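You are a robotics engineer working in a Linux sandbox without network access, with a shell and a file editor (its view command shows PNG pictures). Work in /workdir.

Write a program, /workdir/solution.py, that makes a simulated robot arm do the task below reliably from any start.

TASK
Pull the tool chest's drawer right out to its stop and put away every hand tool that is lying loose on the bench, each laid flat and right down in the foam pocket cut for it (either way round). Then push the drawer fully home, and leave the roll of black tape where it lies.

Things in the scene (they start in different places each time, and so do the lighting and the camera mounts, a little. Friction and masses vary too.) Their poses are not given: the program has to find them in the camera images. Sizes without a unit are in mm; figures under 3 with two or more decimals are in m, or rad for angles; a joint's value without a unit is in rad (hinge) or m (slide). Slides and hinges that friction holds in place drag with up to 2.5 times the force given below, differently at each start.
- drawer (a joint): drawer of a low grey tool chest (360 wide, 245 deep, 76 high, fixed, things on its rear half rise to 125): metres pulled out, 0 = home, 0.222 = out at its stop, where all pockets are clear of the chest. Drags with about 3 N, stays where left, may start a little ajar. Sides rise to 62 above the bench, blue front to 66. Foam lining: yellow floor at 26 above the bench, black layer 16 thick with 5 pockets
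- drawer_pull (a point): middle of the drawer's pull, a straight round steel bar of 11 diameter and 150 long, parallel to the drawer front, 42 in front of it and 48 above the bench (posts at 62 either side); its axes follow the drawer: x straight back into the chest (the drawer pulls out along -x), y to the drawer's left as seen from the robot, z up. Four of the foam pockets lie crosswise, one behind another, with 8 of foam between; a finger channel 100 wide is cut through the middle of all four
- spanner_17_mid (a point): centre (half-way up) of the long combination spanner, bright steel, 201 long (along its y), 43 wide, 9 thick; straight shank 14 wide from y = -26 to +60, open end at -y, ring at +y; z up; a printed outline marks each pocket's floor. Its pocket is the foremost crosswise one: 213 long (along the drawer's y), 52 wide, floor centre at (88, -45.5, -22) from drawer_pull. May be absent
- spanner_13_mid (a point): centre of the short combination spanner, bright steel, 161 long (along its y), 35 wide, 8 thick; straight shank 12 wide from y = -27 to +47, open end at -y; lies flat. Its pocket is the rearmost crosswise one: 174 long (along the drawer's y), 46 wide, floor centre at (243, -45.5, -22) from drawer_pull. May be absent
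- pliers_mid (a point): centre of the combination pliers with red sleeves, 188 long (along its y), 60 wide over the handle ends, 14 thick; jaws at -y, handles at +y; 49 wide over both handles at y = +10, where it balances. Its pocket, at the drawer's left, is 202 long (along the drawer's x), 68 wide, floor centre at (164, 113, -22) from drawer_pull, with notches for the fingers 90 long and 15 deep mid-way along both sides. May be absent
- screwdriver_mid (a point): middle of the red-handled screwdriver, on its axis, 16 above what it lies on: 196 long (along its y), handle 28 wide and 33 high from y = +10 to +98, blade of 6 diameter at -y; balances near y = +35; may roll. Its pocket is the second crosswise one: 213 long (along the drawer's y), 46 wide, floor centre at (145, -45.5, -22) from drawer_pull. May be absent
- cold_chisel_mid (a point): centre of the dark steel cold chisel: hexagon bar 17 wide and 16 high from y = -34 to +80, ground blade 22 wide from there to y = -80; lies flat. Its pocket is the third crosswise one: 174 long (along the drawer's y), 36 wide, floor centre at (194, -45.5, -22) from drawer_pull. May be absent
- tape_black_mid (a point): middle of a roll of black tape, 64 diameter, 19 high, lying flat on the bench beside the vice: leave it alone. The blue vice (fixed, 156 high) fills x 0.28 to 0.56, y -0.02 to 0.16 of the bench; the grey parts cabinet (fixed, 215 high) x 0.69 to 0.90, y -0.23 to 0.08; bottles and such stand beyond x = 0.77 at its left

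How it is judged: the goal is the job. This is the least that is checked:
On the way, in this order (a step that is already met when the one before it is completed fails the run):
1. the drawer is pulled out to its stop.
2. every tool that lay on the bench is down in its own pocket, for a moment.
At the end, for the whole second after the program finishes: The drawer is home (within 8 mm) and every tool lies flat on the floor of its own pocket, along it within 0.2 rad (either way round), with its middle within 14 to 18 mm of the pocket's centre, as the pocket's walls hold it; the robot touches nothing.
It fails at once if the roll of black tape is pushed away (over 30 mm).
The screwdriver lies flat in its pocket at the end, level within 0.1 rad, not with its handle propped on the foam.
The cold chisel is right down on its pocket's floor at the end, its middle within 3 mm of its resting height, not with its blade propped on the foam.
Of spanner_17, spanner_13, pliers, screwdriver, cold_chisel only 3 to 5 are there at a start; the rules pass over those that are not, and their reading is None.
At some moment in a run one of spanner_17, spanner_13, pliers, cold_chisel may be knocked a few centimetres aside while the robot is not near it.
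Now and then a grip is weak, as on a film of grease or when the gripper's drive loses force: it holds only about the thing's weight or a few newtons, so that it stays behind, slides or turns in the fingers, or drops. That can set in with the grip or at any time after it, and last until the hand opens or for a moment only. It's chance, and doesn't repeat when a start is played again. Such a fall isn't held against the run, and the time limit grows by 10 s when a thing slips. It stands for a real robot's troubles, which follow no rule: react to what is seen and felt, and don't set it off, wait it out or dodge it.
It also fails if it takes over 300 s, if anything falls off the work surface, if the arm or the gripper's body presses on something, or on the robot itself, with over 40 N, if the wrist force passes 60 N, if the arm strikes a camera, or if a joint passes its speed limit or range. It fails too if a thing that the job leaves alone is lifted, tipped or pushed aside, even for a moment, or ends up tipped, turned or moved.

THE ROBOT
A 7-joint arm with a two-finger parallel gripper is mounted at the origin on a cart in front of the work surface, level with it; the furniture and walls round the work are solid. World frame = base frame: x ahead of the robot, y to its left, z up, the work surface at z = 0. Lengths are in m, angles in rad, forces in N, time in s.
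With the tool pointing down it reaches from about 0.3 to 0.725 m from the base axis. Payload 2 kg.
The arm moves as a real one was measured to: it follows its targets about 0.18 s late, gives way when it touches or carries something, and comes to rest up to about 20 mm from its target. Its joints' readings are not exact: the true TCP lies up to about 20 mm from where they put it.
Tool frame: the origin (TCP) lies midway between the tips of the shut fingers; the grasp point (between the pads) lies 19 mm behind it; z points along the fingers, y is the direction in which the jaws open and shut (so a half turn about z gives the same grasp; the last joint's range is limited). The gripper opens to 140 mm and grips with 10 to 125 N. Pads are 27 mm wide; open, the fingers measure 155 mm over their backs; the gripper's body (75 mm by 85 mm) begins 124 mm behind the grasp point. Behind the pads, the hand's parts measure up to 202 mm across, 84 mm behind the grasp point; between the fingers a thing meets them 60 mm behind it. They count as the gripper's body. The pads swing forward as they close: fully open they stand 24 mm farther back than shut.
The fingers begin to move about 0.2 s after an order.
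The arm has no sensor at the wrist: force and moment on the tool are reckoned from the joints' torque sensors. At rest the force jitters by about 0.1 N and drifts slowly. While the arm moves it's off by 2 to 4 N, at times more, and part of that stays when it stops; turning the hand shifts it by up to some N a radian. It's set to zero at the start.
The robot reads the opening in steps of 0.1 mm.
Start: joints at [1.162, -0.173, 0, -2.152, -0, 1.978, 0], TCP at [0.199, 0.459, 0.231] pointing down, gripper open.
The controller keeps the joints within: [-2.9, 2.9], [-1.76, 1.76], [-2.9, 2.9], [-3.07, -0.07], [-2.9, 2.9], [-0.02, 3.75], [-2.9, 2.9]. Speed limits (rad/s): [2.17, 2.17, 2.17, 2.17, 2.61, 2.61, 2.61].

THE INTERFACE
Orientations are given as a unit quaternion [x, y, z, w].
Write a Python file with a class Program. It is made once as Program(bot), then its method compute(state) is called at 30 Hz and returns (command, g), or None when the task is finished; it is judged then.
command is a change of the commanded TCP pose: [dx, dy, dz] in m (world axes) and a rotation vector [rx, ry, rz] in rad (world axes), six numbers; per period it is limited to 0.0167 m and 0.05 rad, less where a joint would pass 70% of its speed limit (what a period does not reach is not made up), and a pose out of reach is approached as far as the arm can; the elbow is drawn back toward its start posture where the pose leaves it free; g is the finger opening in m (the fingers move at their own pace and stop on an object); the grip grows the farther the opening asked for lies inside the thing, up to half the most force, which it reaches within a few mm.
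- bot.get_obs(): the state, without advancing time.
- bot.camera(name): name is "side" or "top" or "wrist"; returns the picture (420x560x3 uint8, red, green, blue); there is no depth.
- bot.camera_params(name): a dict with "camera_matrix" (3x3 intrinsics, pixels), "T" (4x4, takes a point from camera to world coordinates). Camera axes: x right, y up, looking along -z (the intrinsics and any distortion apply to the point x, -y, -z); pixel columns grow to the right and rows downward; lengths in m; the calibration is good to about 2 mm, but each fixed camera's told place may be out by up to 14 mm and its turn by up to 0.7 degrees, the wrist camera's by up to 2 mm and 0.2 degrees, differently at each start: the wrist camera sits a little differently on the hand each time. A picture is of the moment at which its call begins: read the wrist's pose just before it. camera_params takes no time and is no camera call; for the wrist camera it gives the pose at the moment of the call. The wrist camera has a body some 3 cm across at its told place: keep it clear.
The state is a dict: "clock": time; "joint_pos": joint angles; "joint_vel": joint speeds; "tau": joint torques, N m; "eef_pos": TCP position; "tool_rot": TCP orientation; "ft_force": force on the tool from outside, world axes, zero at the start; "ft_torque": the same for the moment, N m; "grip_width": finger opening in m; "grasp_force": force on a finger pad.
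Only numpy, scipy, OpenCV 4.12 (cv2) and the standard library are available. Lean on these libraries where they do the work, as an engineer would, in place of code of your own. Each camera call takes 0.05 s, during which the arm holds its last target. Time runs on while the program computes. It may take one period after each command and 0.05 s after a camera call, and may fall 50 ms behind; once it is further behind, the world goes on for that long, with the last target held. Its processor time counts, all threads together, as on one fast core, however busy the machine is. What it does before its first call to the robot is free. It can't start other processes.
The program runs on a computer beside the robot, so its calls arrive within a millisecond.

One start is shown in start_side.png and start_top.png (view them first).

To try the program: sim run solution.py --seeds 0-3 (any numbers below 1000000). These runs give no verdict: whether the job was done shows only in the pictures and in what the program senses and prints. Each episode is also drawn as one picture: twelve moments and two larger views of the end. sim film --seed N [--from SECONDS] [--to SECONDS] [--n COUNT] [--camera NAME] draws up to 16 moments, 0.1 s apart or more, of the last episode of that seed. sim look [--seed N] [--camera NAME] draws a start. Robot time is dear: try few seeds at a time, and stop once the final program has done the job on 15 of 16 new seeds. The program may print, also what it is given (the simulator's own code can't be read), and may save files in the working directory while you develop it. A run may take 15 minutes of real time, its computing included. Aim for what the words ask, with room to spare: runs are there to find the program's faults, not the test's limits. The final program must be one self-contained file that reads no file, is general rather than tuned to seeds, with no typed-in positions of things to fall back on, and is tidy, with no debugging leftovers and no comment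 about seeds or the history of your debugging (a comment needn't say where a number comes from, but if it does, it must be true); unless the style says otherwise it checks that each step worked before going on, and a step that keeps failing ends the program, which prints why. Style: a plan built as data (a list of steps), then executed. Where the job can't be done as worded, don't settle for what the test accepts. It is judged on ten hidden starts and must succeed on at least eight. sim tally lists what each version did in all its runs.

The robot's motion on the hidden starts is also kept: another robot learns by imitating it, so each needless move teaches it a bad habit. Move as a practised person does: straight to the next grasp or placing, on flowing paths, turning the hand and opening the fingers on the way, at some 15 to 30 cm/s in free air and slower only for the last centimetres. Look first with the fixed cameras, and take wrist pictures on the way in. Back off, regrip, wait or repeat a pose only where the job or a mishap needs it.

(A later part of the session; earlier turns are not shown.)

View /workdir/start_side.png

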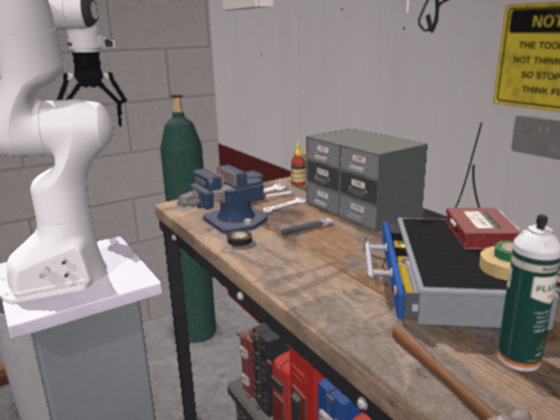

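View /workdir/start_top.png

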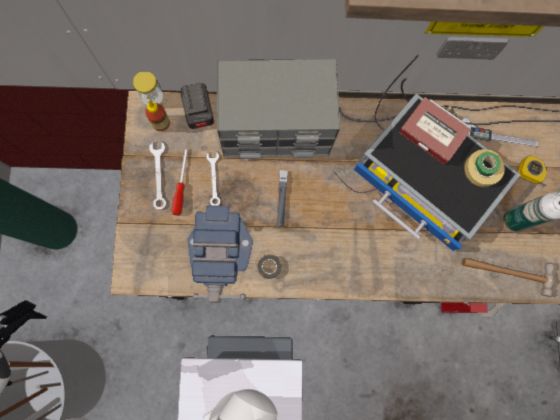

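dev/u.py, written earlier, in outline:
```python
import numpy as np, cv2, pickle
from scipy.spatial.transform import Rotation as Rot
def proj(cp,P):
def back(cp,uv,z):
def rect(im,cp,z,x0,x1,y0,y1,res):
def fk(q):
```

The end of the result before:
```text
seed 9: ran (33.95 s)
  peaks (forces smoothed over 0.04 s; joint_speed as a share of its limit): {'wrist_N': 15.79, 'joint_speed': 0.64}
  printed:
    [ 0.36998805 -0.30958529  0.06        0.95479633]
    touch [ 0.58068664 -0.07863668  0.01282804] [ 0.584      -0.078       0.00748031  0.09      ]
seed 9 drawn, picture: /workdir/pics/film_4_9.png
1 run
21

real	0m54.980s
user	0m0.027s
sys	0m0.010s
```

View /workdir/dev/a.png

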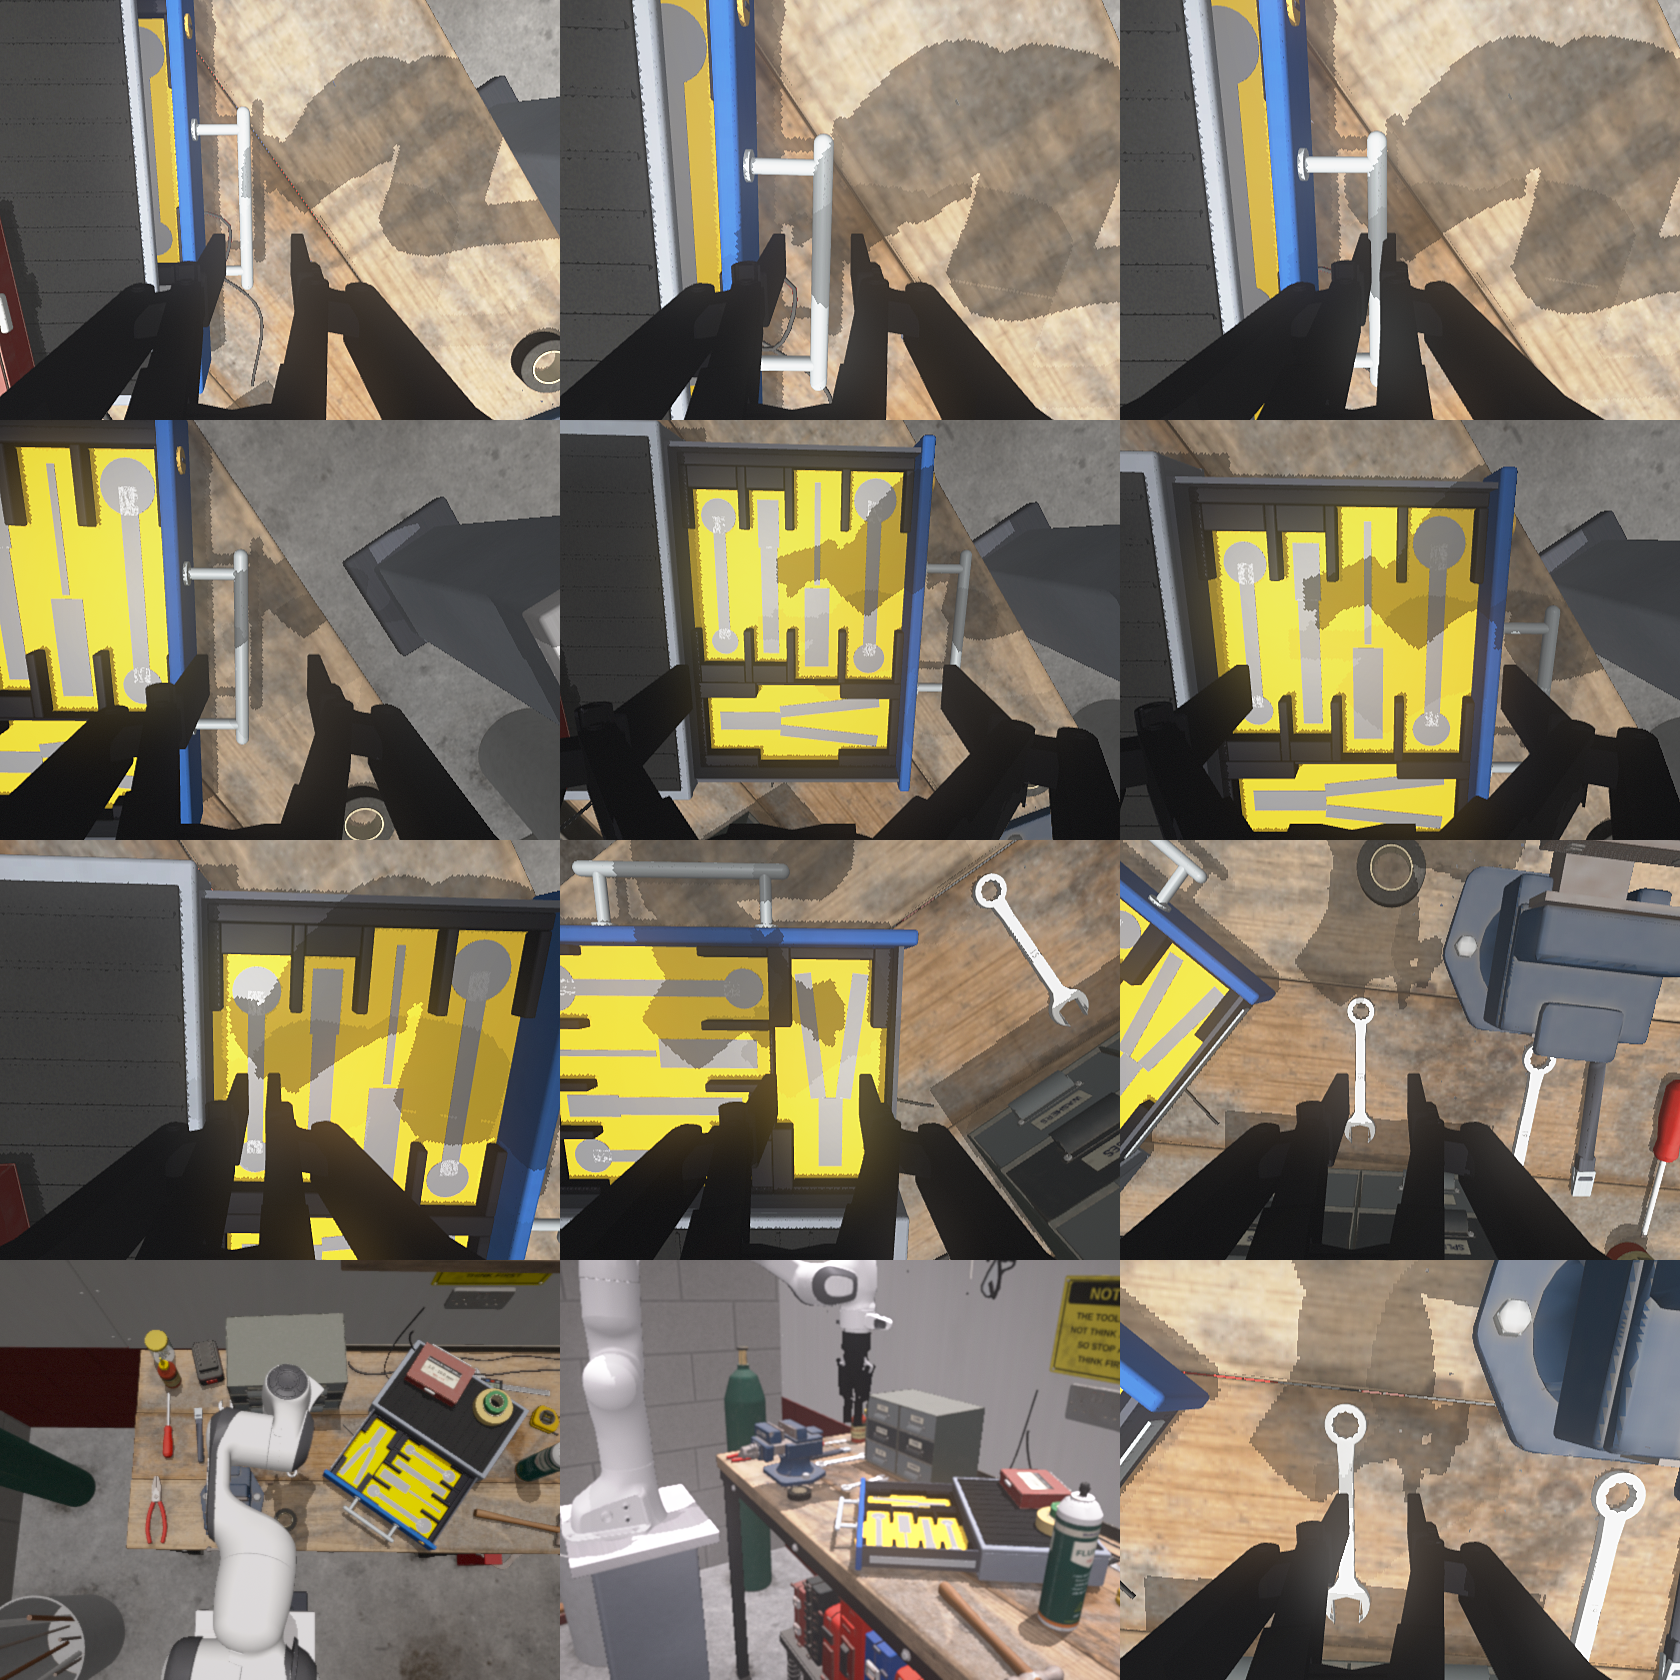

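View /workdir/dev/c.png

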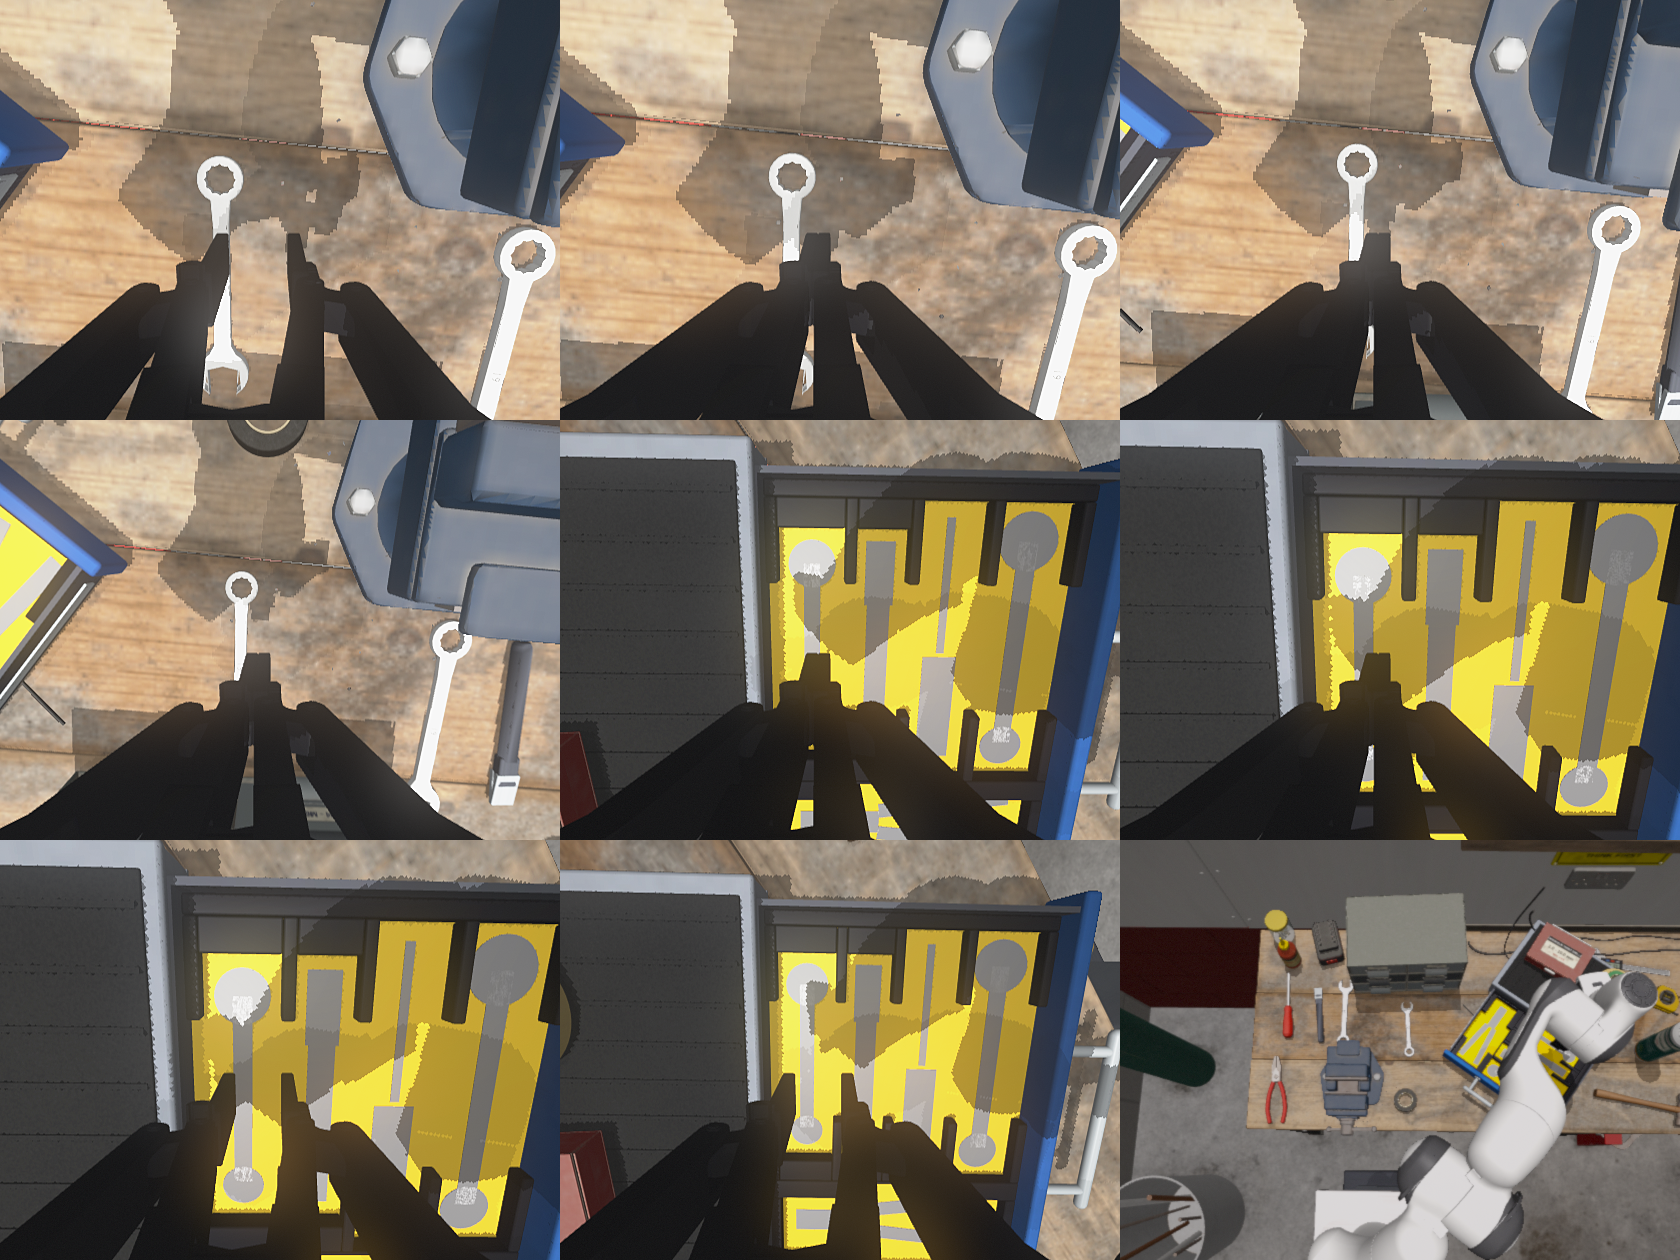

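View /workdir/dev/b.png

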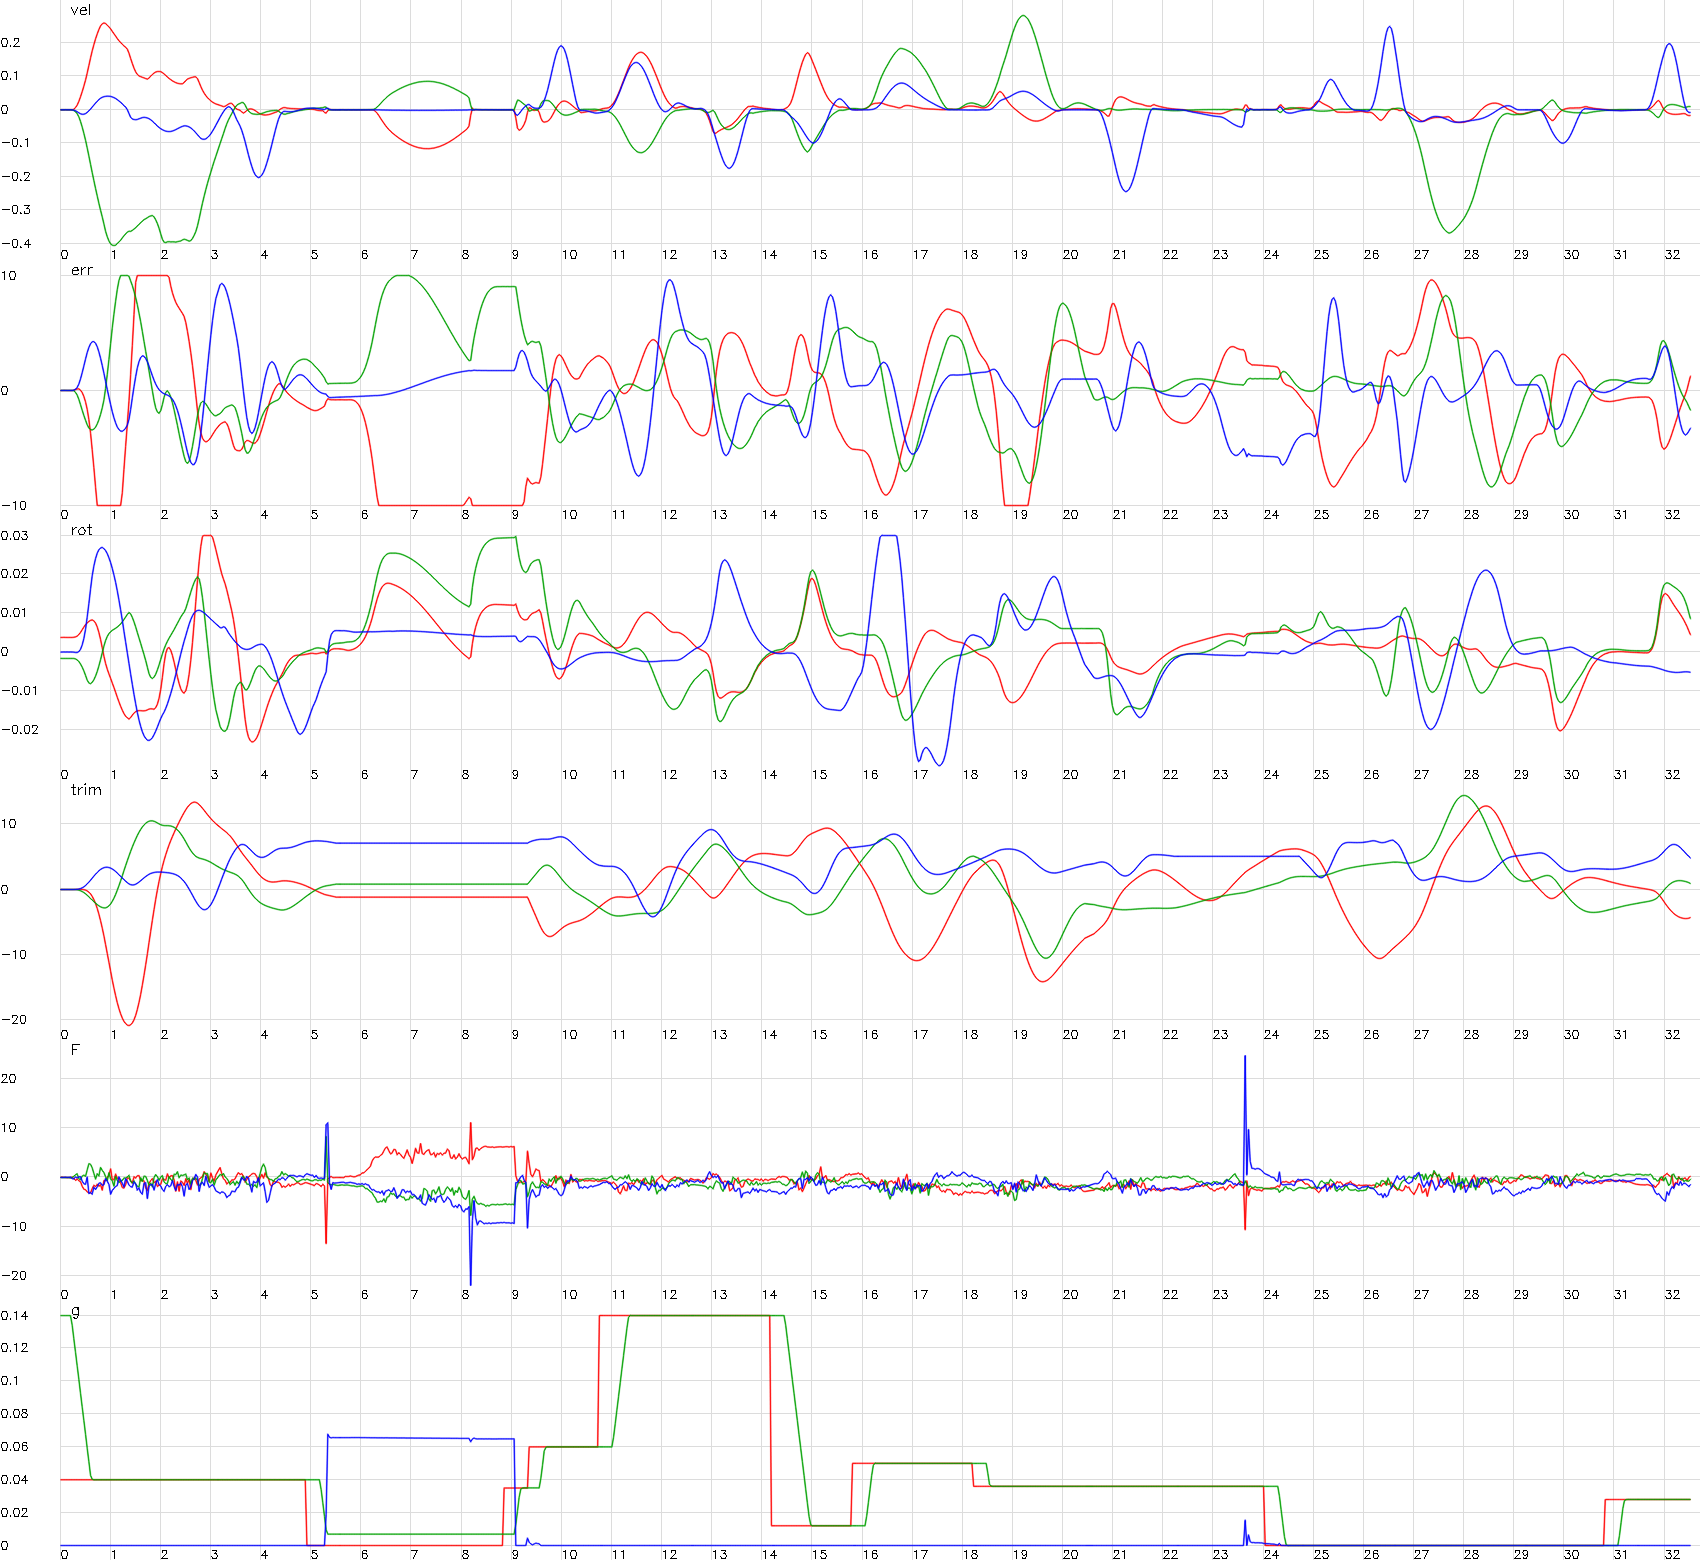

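```bash
cd /workdir/dev; cat > ident.py <<'E'
from u import *
A=[0,0,0,.0825,-.0825,0,.088];D=[.333,0,.316,0,.384,0,0];AL=np.array([0,-1,1,1,-1,1,1])*np.pi/2
def frames(q):
    T=np.eye(4);o=[]
    for i in range(7):
        ca,sa,c,s=np.cos(AL[i]),np.sin(AL[i]),np.cos(q[i]),np.sin(q[i])
        T=T@np.array([[c,-s,0,A[i]],[s*ca,c*ca,-sa,-sa*D[i]],[s*sa,c*sa,ca,ca*D[i]],[0,0,0,1]]);o.append(T)
    return np.array(o)
def jac(q,L=.3509):
    F=frames(q);p=F[6,:3,3]+L*F[6,:3,2]
    return p,F[6,:3,:3],np.vstack([np.cross(F[:,:3,2],p-F[:,:3,3]).T,F[:,:3,2].T])
MS=[4.97,.647,3.229,3.588,1.226,1.667,2.0];CM=np.array([[.0039,.002,-.0476],[-.003,-.0287,.0035],[.0275,.039,-.0665],[-.053,.104,.027],[-.012,.041,-.038],[.06,-.014,-.0105],[0,0,.14]])
IN=np.array([[.7,.7,.009],[.008,.028,.026],[.037,.036,.011],[.026,.02,.028],[.036,.029,.009],[.002,.004,.005],[.025,.022,.007]])
def mass(q):
    F=frames(q);M=np.zeros((7,7))
    for i in range(7):
        c=F[i,:3,:3]@CM[i]+F[i,:3,3];Jv=np.cross(F[:,:3,2],c-F[:,:3,3]).T;Jw=F[:,:3,2].T.copy();Jv[:,i+1:]=0;Jw[:,i+1:]=0
        M+=MS[i]*Jv.T@Jv+Jw.T@F[i,:3,:3]@np.diag(IN[i])@F[i,:3,:3].T@Jw
    return M
Q0=np.array([1.162,-0.173,0,-2.152,0,1.978,0])
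def ikstep(q,p,R,gain):
    for it in range(3):
        pp,RR,J=jac(q);Ji=np.linalg.pinv(J);e=np.r_[p-pp,Rot.from_matrix(R@RR.T).as_rotvec()]
        q=q+Ji@e+(gain*(np.eye(7)-Ji@J)@(Q0-q) if it==0 else 0)
    return q
def down(yaw): return Rot.from_euler('z',yaw)*Rot.from_euler('x',np.pi)
def load(n):
    log,_=pickle.load(open(f'e{n}.pkl','rb'))
    t=np.array([l[0]['clock'] for l in log]);q=np.array([l[0]['joint_pos'] for l in log]);qd=np.array([l[0]['joint_vel'] for l in log])
    if n==1: C=[(l[1],Rot.from_quat(l[2]).as_matrix()) for l in log]
    else: C=[(l[1][:3]+l[3][:3],(Rot.from_rotvec(l[3][3:])*down(l[1][3])).as_matrix()) for l in log]
    return t,q,qd,C
if __name__=='__main__':
    t,q,qd,C=load(1)
    for gain in (.01,.02,.03,.05):
        x=q[0];Q=[]
        for p,R in C: x=ikstep(x,p,R,gain);Q.append(x)
        Q=np.array(Q);Qd=np.stack([np.interp(t-.2,t,Q[:,k]) for k in range(7)],1);m=t<26
        print(gain,(Qd-q)[m].std(0))
    plot(t[m],[(f'q{k+1}',np.c_[(Qd-q)[:,k],np.clip(qd[:,k],-.3,.3)*.05][m]) for k in range(7)],H=220)
E
python3 ident.py
```

View /workdir/dev/a.png

```text
0.01 [0.1361 0.0264 0.1498 0.0284 0.073  0.0247 0.058 ]
0.02 [0.1344 0.0258 0.1466 0.0284 0.0708 0.0247 0.0569]
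0.03 [0.1333 0.0254 0.1449 0.0284 0.0696 0.0247 0.0563]
0.05 [0.1321 0.0249 0.1431 0.0284 0.0685 0.0246 0.0557]
```

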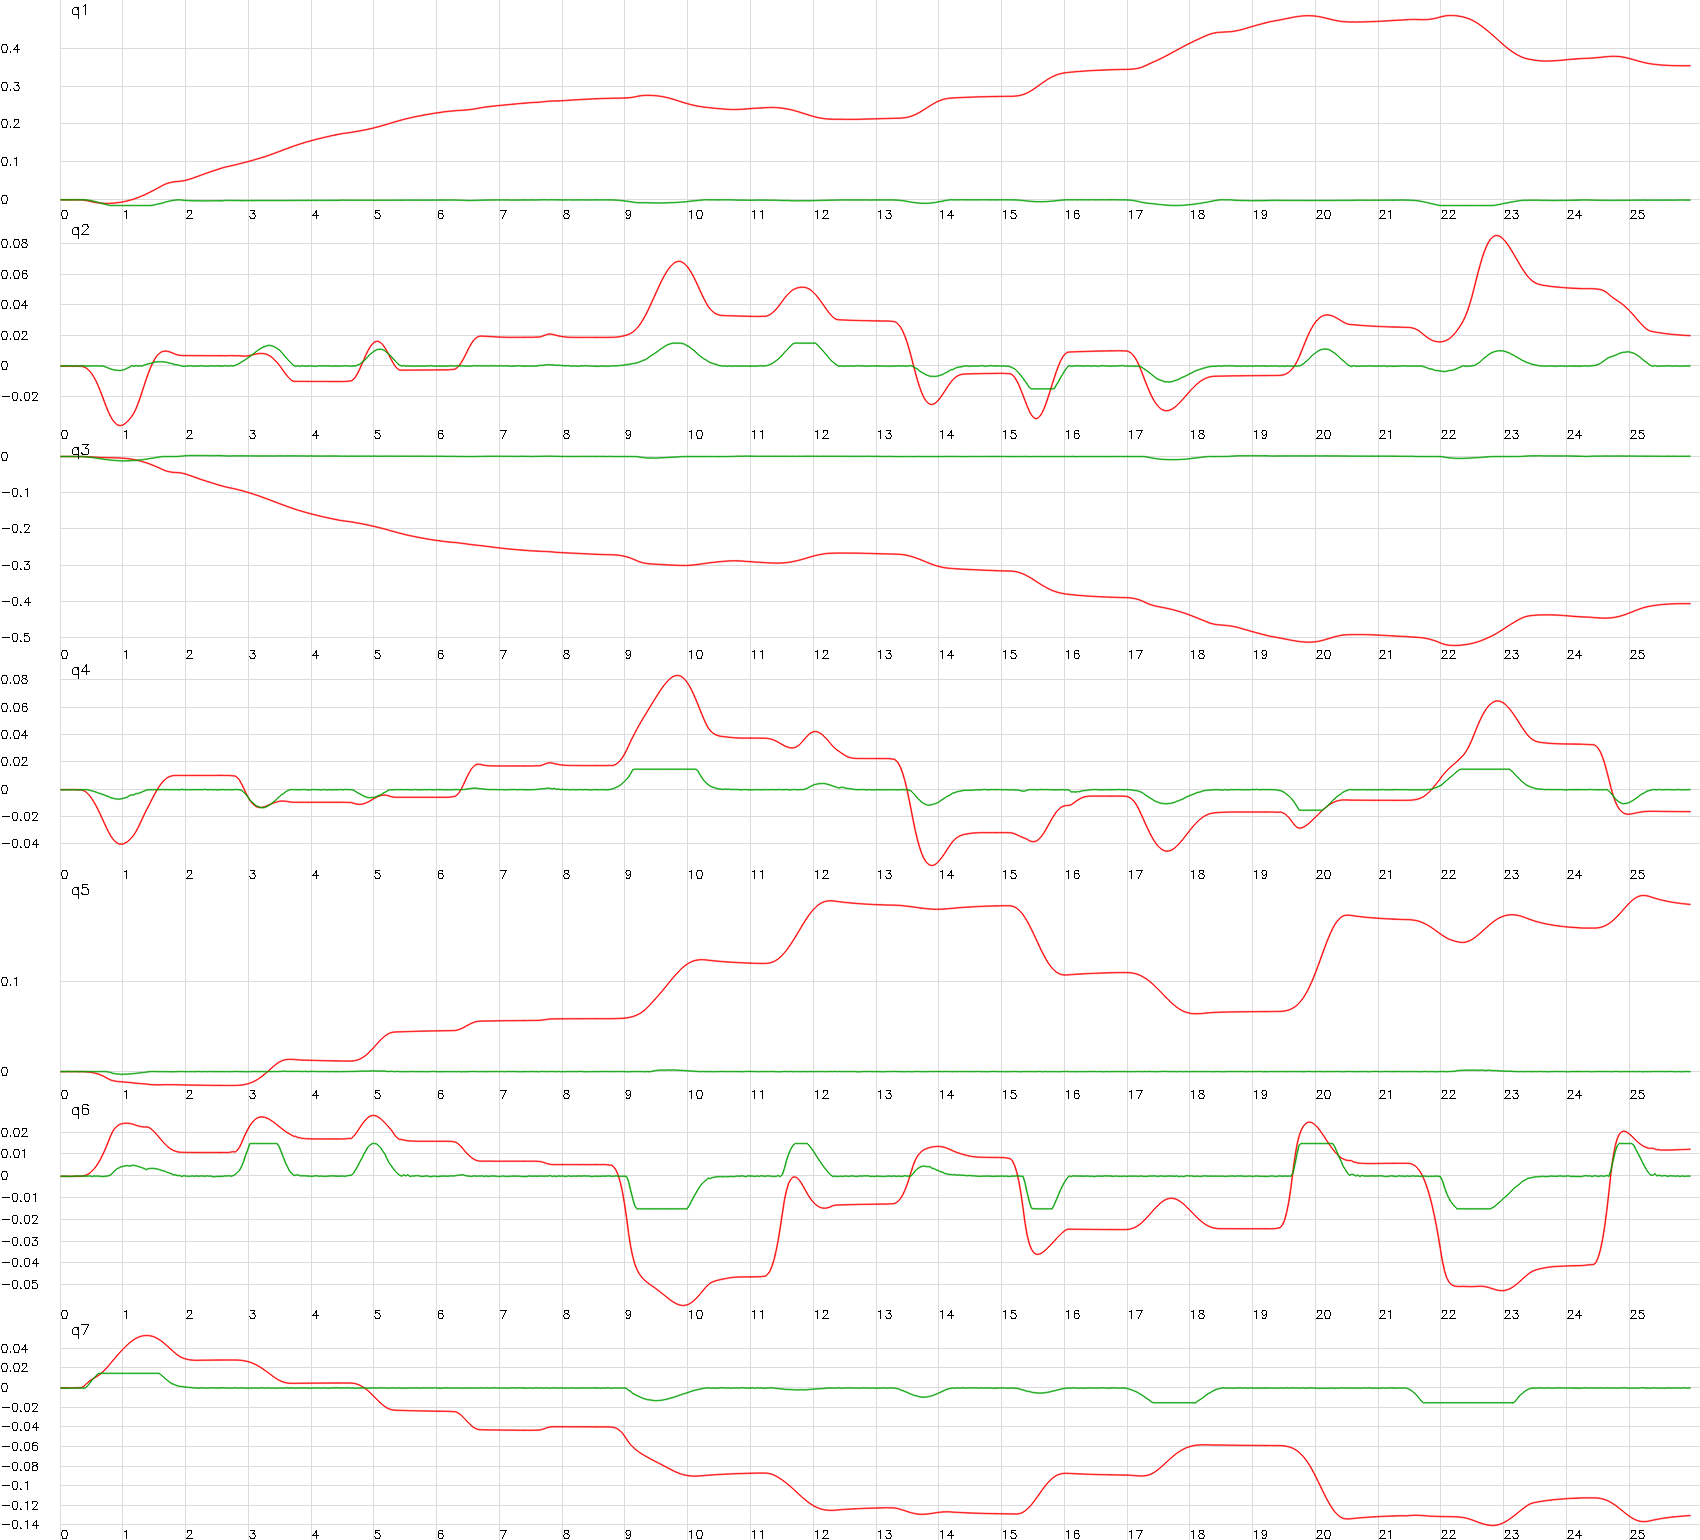

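```bash
cd /workdir/dev; cat > ident2.py <<'E'
import os; os.environ['OPENBLAS_NUM_THREADS']='1'
from ident import *
def ik2(q,p,R,gain,W):
    for it in range(3):
        pp,RR,J=jac(q);Ji=np.linalg.pinv(J);e=np.r_[p-pp,Rot.from_matrix(R@RR.T).as_rotvec()]
        q=q+Ji@e+(gain*(np.eye(7)-Ji@J)@(W*(Q0-q)) if it==0 else 0)
    return q
W=np.array([0,0,1,0,0,0,0.])
def targets(t,q,C,gain):
    x=q[0];Q=[]
    for p,R in C: x=ik2(x,p,R,gain,W);Q.append(x)
    return np.array(Q)
P0=np.r_[750,15,37,2,40,30,50,25,35,25,10,4,6,5,5,3,2,1,.6,.6,.6,.8,.5,.5,.3,.2,.1,.09]
def step(par,x,v,qt,M,J,h,bias=0):
    Kx=np.einsum('bi,ij,ik->bjk',par[:,[0,0,0,1,1,1]],J,J)+par[:,4:11,None]*np.eye(7)
    Dx=np.einsum('bi,ij,ik->bjk',par[:,[2,2,2,3,3,3]],J,J)+par[:,11:18,None]*np.eye(7)
    Mb=M+par[:,[25,25,25,25,26,26,26]][:,:,None]*np.eye(7)
    Aa=Mb+h*Dx;b=np.einsum('bij,bj->bi',Mb,v)+h*(np.einsum('bij,bj->bi',Kx,qt-x)+bias);f=par[:,18:25]*h
    v=v.copy()
    for it in range(5):
        for j in range(7):
            r=b[:,j]-(Aa[:,j]*v).sum(1)+Aa[:,j,j]*v[:,j];v[:,j]=np.sign(r)*np.maximum(abs(r)-f[:,j],0)/Aa[:,j,j]
    return x+h*v,v
def sim(par,d):
    t,q,Q,Ms,Js,i0,i1=d;B=len(par);x=np.tile(q[i0],(B,1));v=x*0;o=[]
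    for i in range(i0,i1-1):
        n=max(2,int(round((t[i+1]-t[i])*60)));h=(t[i+1]-t[i])/n
        for k in range(n):
            tt=t[i]+h*(k+1)-par[:,27];qt=np.stack([np.interp(tt,t,Q[:,j]) for j in range(7)],1)
            x,v=step(par,x,v,qt,Ms[i],Js[i],h)
        o.append(np.c_[(x-q[i+1])@Js[i+1].T*[1000,1000,1000,300,300,300],(x-q[i+1])*10])
    return np.array(o).transpose(1,0,2)
if __name__=='__main__':
    t,q,qd,C=load(1)
    best=[]
    for gain in (.01,.02,.03,.05):
        Q=targets(t,q,C,gain);Qd=np.stack([np.interp(t-.2,t,Q[:,k]) for k in range(7)],1);m=t<26
        print(gain,(Qd-q)[m].std(0));best.append(((Qd-q)[m,2].std(),gain))
    gain=min(best)[1];Ds=[]
    for n,a,b in((1,0,26),(2,10.5,23.3),(2,25.5,33)):
        t,q,qd,C=load(n);Ds.append((t,q,targets(t,q,C,gain),[mass(x) for x in q],[jac(x)[2] for x in q],np.searchsorted(t,a),np.searchsorted(t,b)))
    x=np.log(P0)
    for it in range(12):
        X=np.vstack([x,x+.03*np.eye(len(x))]);R=np.concatenate([sim(np.exp(X),d)[:,15:] for d in Ds],1);r=R.reshape(len(X),-1)
        Jm=(r[1:]-r[0]).T/.03;lam=30
        dx=np.linalg.solve(Jm.T@Jm+(lam+100)*np.eye(len(x)),-Jm.T@r[0]-lam*(x-np.log(P0)));x=x+np.clip(dx,-.4,.4)
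        print(np.sqrt((R[0]**2).mean(0))[:6])
    print(np.exp(x),gain);np.save('par.npy',np.exp(x))
E
time python3 ident2.py
```

```text
0.01 [0.0186 0.0215 0.0194 0.0284 0.0163 0.0238 0.0237]
0.02 [0.005  0.0214 0.005  0.0284 0.0093 0.0238 0.0183]
0.03 [0.0085 0.0214 0.0098 0.0283 0.0091 0.0237 0.0164]
0.05 [0.0174 0.0214 0.0187 0.0283 0.0106 0.0237 0.0148]
[6.9087 8.0044 7.872  3.1848 3.6118 4.1141]
[4.0736 3.1628 4.608  2.4624 2.5095 1.3365]
[3.9521 2.6412 4.3626 2.0606 2.1417 1.2949]
[3.1515 2.0253 4.0254 1.9804 2.0754 1.037 ]
[2.3228 1.7551 4.288  1.7603 1.174  0.9941]
[2.5148 1.7233 4.2115 1.6872 1.225  0.9672]
[2.3002 1.6151 4.1654 1.6772 1.1751 0.8389]
[2.3177 1.6389 4.1442 1.6541 1.2106 0.8381]
[2.185  1.6062 4.1045 1.6647 1.2149 0.8329]
[2.1847 1.5727 4.0648 1.6389 1.2639 0.8037]
[2.1923 1.5487 4.0366 1.6212 1.3077 0.8112]
[2.1964 1.5576 4.0055 1.6366 1.3163 0.798 ]
[330.9649   6.8549  26.4542   0.8311 151.8379  46.7463 211.992   53.398   18.1154 111.3208   4.2658  15.4216   6.0278  15.3579  12.3487   0.7262  12.9924
   0.4337   0.5351   1.0048   1.2949   1.4668   0.6173   3.2055   0.1956   0.1627   0.0132   0.1284] 0.02

real	0m18.467s
user	0m18.138s
sys	0m0.139s
```

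```bash
cd /workdir/dev; python3 - <<'E'
s=open('ident2.py').read()
s=s.replace(".2,.1,.09]",".2,.1,.09,1,1,1,1,1,1,1]")
s=s.replace("x,v=step(par,x,v,qt,Ms[i],Js[i],h)","x,v=step(par,x,v,qt,Ms[i],Js[i],h,np.log(par[:,28:35]))")
s=s.replace("((1,0,26),(2,10.5,23.3),(2,25.5,33))","((1,0,26),)").replace("range(12)","range(25)").replace("(lam+100)","(lam+300)").replace("-.4,.4","-.25,.25")
s+='''
    R=sim(np.exp(x)[None],Ds[0])[0];plot(Ds[0][0][:len(R)],[('p',R[:,:3]),('r',R[:,3:6]/300),('q',R[:,6:]/10)])
    t,q,qd,C=load(2);d=(t,q,targets(t,q,C,gain),[mass(x) for x in q],[jac(x)[2] for x in q],0,len(t))
    R=sim(np.exp(x)[None],d)[0];plot(t[:len(R)],[('p',R[:,:3]),('r',R[:,3:6]/300),('q',R[:,6:]/10)],'b.png')
    cv2.imwrite('a.png',np.vstack([cv2.imread('a.png'),cv2.imread('b.png')]))
'''
open('ident2.py','w').write(s)
E
time python3 ident2.py | tail -6
```

View /workdir/dev/a.png

```text
[1.4407 0.9531 1.1665 1.0529 0.911  0.7592]
[1.4368 0.955  1.1663 1.0417 0.9139 0.7355]
[1.4374 0.9533 1.1646 1.0635 0.909  0.755 ]
[282.6642   6.9962  23.2775   1.3252  80.9401  58.9395 172.9441  21.3178  26.7361  70.2966  14.5155  12.9044  10.7594  21.6256   6.1957   1.6194   7.595
   1.5697   0.4881   1.2007   1.3371   1.0298   1.2188   2.2967   0.4359   0.192    0.097    0.1052   0.6615   3.0698   1.324    0.5979   1.4067   1.68
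   1.0396] 0.02

real	0m21.700s
user	0m21.340s
sys	0m0.139s
```

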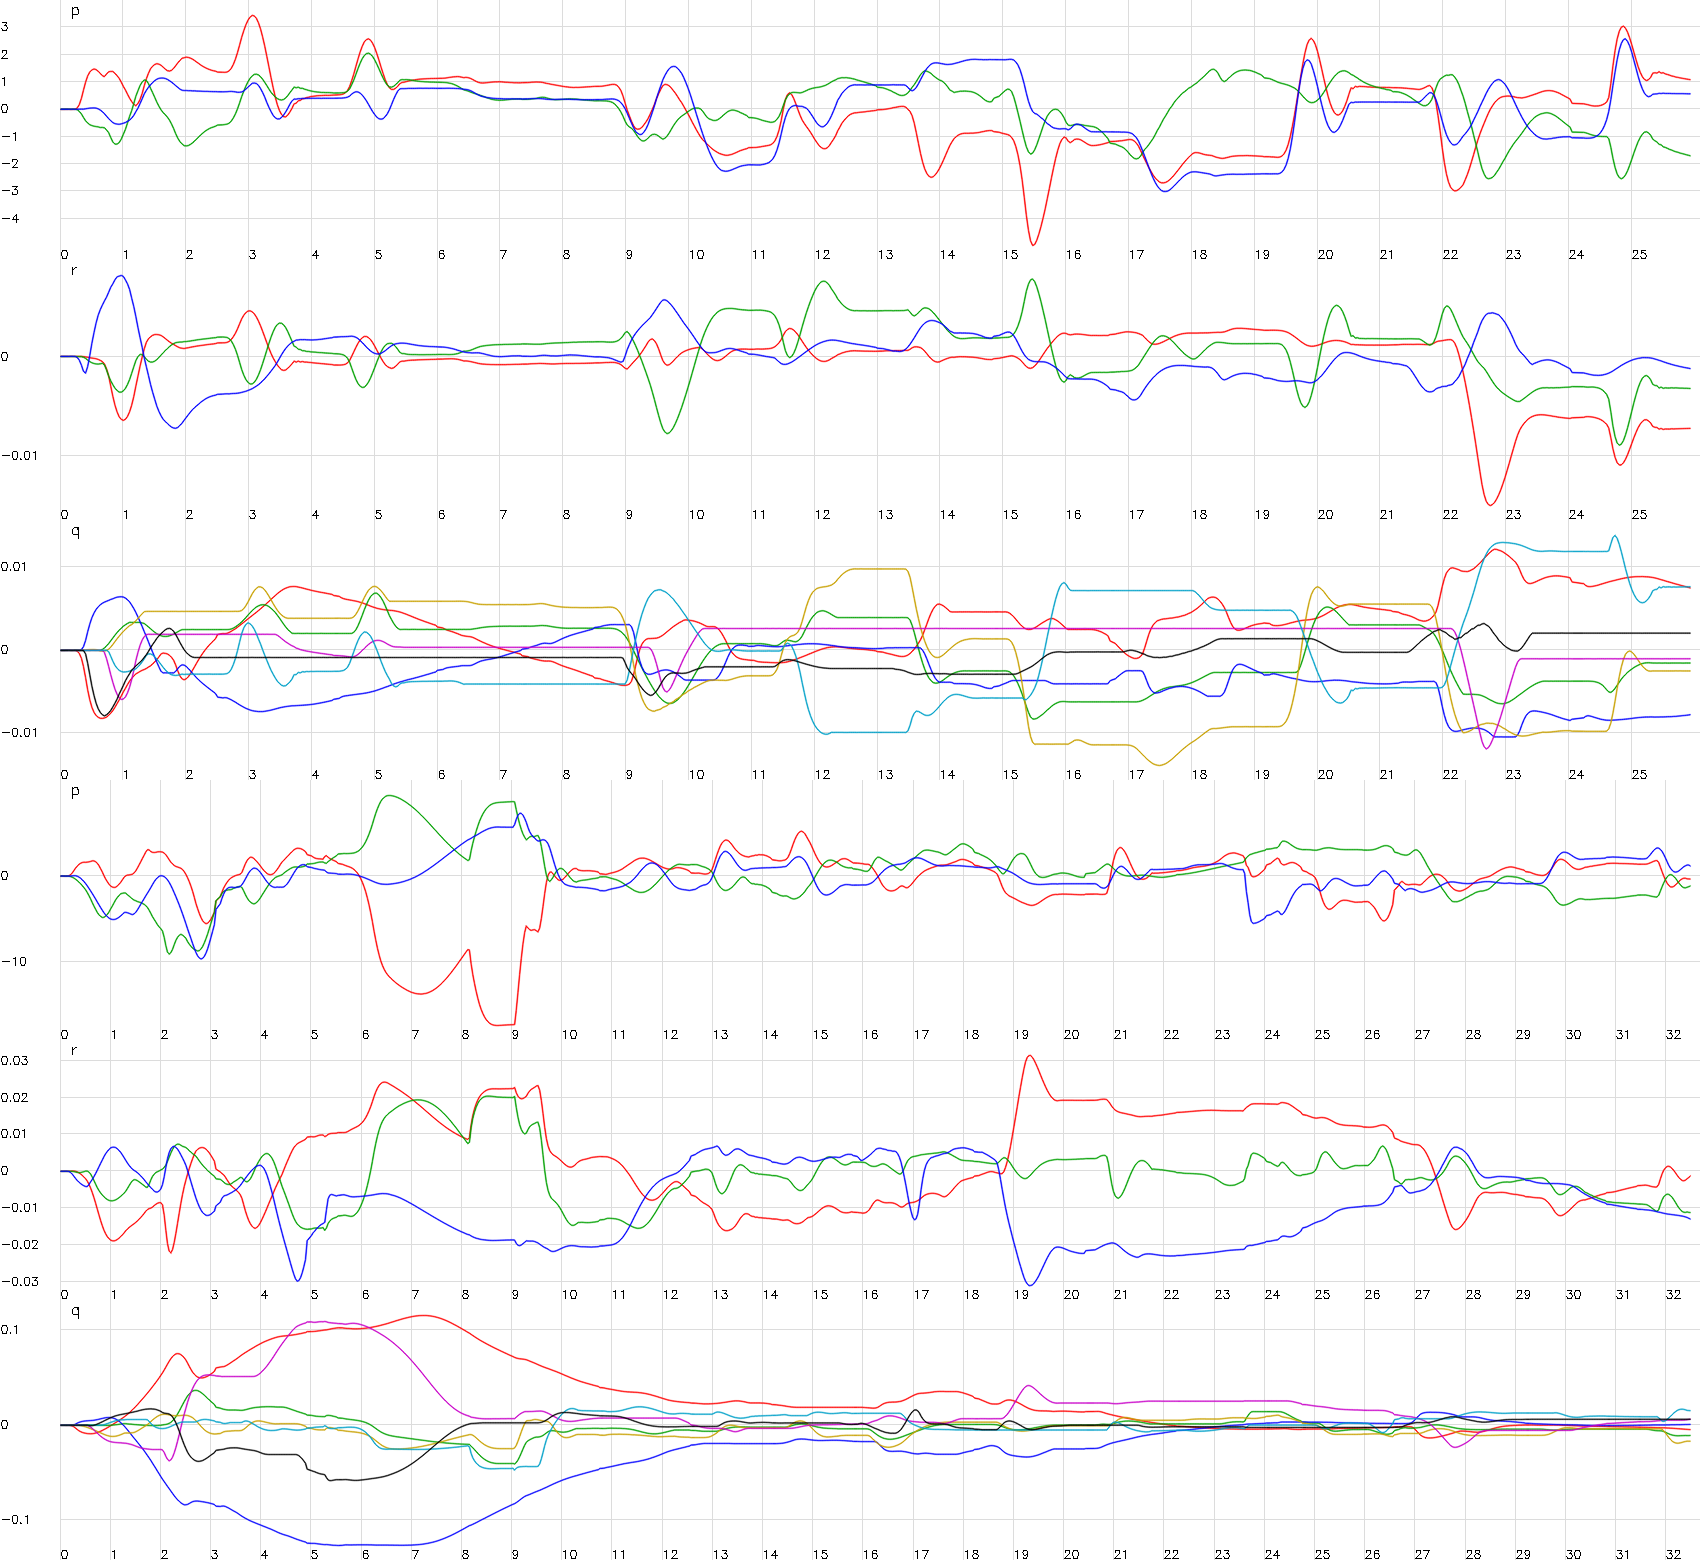

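```bash
cd /workdir/dev; cat > tune.py <<'E'
from ident2 import *
import sys
from multiprocessing import Pool
par=np.load('par.npy')
def run(a,show=False):
    kp,ki,kd,lag,par=a
    base=np.array([.55,-.1,.2,0.1]);seg=[];t0=.3;cur=base.copy();wins=[]
    for G in ([.47,-.42,.03,.95],[.63,.19,0.,.05],[.55,-.47,.03,.95],[.41,.28,0,-.1],[.55,-.3,.03,-.6]):
        G=np.array(G);d=G-cur;up=.2-cur[2]
        if up>0: seg.append((t0,1.3,np.array([0,0,up,0])));t0+=.6
        T=1.+np.hypot(*d[:2])/.4;seg.append((t0,T,d*[1,1,0,1]));t0+=T*.6
        seg.append((t0,1.5,np.array([0,0,G[2]+.03-.2,0])));seg.append((t0+1,.6,np.array([.004,-.003,0,.01])));t0+=1.1
        seg.append((t0,1.1,np.array([0,0,-.03,0])));wins.append((t0+.55+.2,t0+1.5));t0+=1.7;cur=G+[.004,-.003,0,.01]
    def ref(t):
        p=base.copy()
        for s,T,d in seg:
            u=np.clip((t-s)/T,0,1);p+=d*u**3*(10-15*u+6*u*u)
        return p
    q=np.array([-.18,.1,0,-1.9,0,2,-.3])
    for i in range(5): q=ik2(q,base[:3],down(base[3]).as_matrix(),.2,W)
    x=q[None].copy();v=x*0;ts=[0];Q=[q];I=np.zeros(6);E=[];pe=np.zeros(6)
    for i in range(int(t0*30)):
        t=i/30;p,R,J=jac(x[0]);l=np.mean([ref(t-lag-s) for s in(-.08,0,.08)],0)
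        e=np.r_[l[:3]-p,Rot.from_matrix(down(l[3]).as_matrix()@R.T).as_rotvec()];I+=ki*e/30;tr=I+kp*e+kd*(e-pe)*30;pe=e;w=ref(t)
        Q.append(ik2(Q[-1],w[:3]+tr[:3],(Rot.from_rotvec(tr[3:])*down(w[3])).as_matrix(),.02,W));ts.append(t+1e-6);M=mass(x[0]);QQ=np.array(Q[-12:])
        for k in(1,2):
            qt=np.array([np.interp(t+k/60-par[27],ts[-12:],QQ[:,j]) for j in range(7)]);x,v=step(par[None],x,v,qt[None],M,J,1/60,np.log(par[28:35]))
        E.append(e)
    E=np.array(E);T=np.arange(len(E))/30;m=np.any([(T>a)&(T<b) for a,b in wins],0)
    if show: plot(T,[('e',np.c_[E[:,:3]*1000,m]),('r',E[:,3:])])
    return np.r_[np.sqrt((E[m]**2).mean(0))*1000,abs(E[m,:2]).max()*1000,np.sqrt((E[:,:3]**2).mean())*1000].round(1)
if __name__=='__main__':
    p2=par.copy();p2[27]+=.03;p2[18:25]*=.6
    L=[(kp,ki,kd,.21,p) for kp,ki,kd in[(0,2.2,0),(.5,3,0),(.5,4.5,0),(.8,4.5,0),(1,6,0),(.8,5,.05),(1,6,.08),(1.3,7,.1)] for p in(par,p2)]
    for a,r in zip(L,Pool(4).map(run,L)): print(a[:4],r)
E
time python3 tune.py
```

```text
(0, 2.2, 0, 0.21) [1.5 1.2 2.2 4.7 3.6 4.9 4.7 5.1]
(0, 2.2, 0, 0.21) [1.9 1.2 2.  4.1 3.7 5.4 5.1 5.5]
(0.5, 3, 0, 0.21) [0.8 0.8 2.1 4.3 2.6 4.8 2.  3.4]
(0.5, 3, 0, 0.21) [0.9 1.1 3.2 4.  3.  2.9 2.6 3.8]
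(0.5, 4.5, 0, 0.21) [1.  1.4 3.4 4.2 3.5 4.  3.  3.7]
(0.5, 4.5, 0, 0.21) [2.1 2.  5.3 4.3 5.4 4.3 5.2 4.4]
(0.8, 4.5, 0, 0.21) [1.  1.6 3.2 3.8 3.3 4.4 4.5 3.5]
(0.8, 4.5, 0, 0.21) [2.  2.3 4.4 3.9 5.  5.  5.6 3.9]
(1, 6, 0, 0.21) [ 2.5  4.3  5.9  5.   6.8  9.6 10.9  5.2]
(1, 6, 0, 0.21) [ 509.6  473.   353.4  954.4 1009.1 1046.2 1575.5  392.6]
(0.8, 5, 0.05, 0.21) [0.5 0.4 0.9 3.4 2.5 3.8 1.1 2.6]
(0.8, 5, 0.05, 0.21) [0.6 1.1 1.7 3.9 2.1 3.  2.8 2.8]
(1, 6, 0.08, 0.21) [0.6 0.3 0.7 3.  2.3 3.2 1.6 2.2]
(1, 6, 0.08, 0.21) [1.3 1.1 1.6 3.2 3.3 4.8 3.3 2.6]
(1.3, 7, 0.1, 0.21) [1.  0.7 0.8 3.  2.9 2.9 2.5 2.2]
(1.3, 7, 0.1, 0.21) [253.  156.4 211.7 602.9 703.6 478.4 918.5 214.9]

real	0m7.128s
user	0m26.496s
sys	0m0.104s
```

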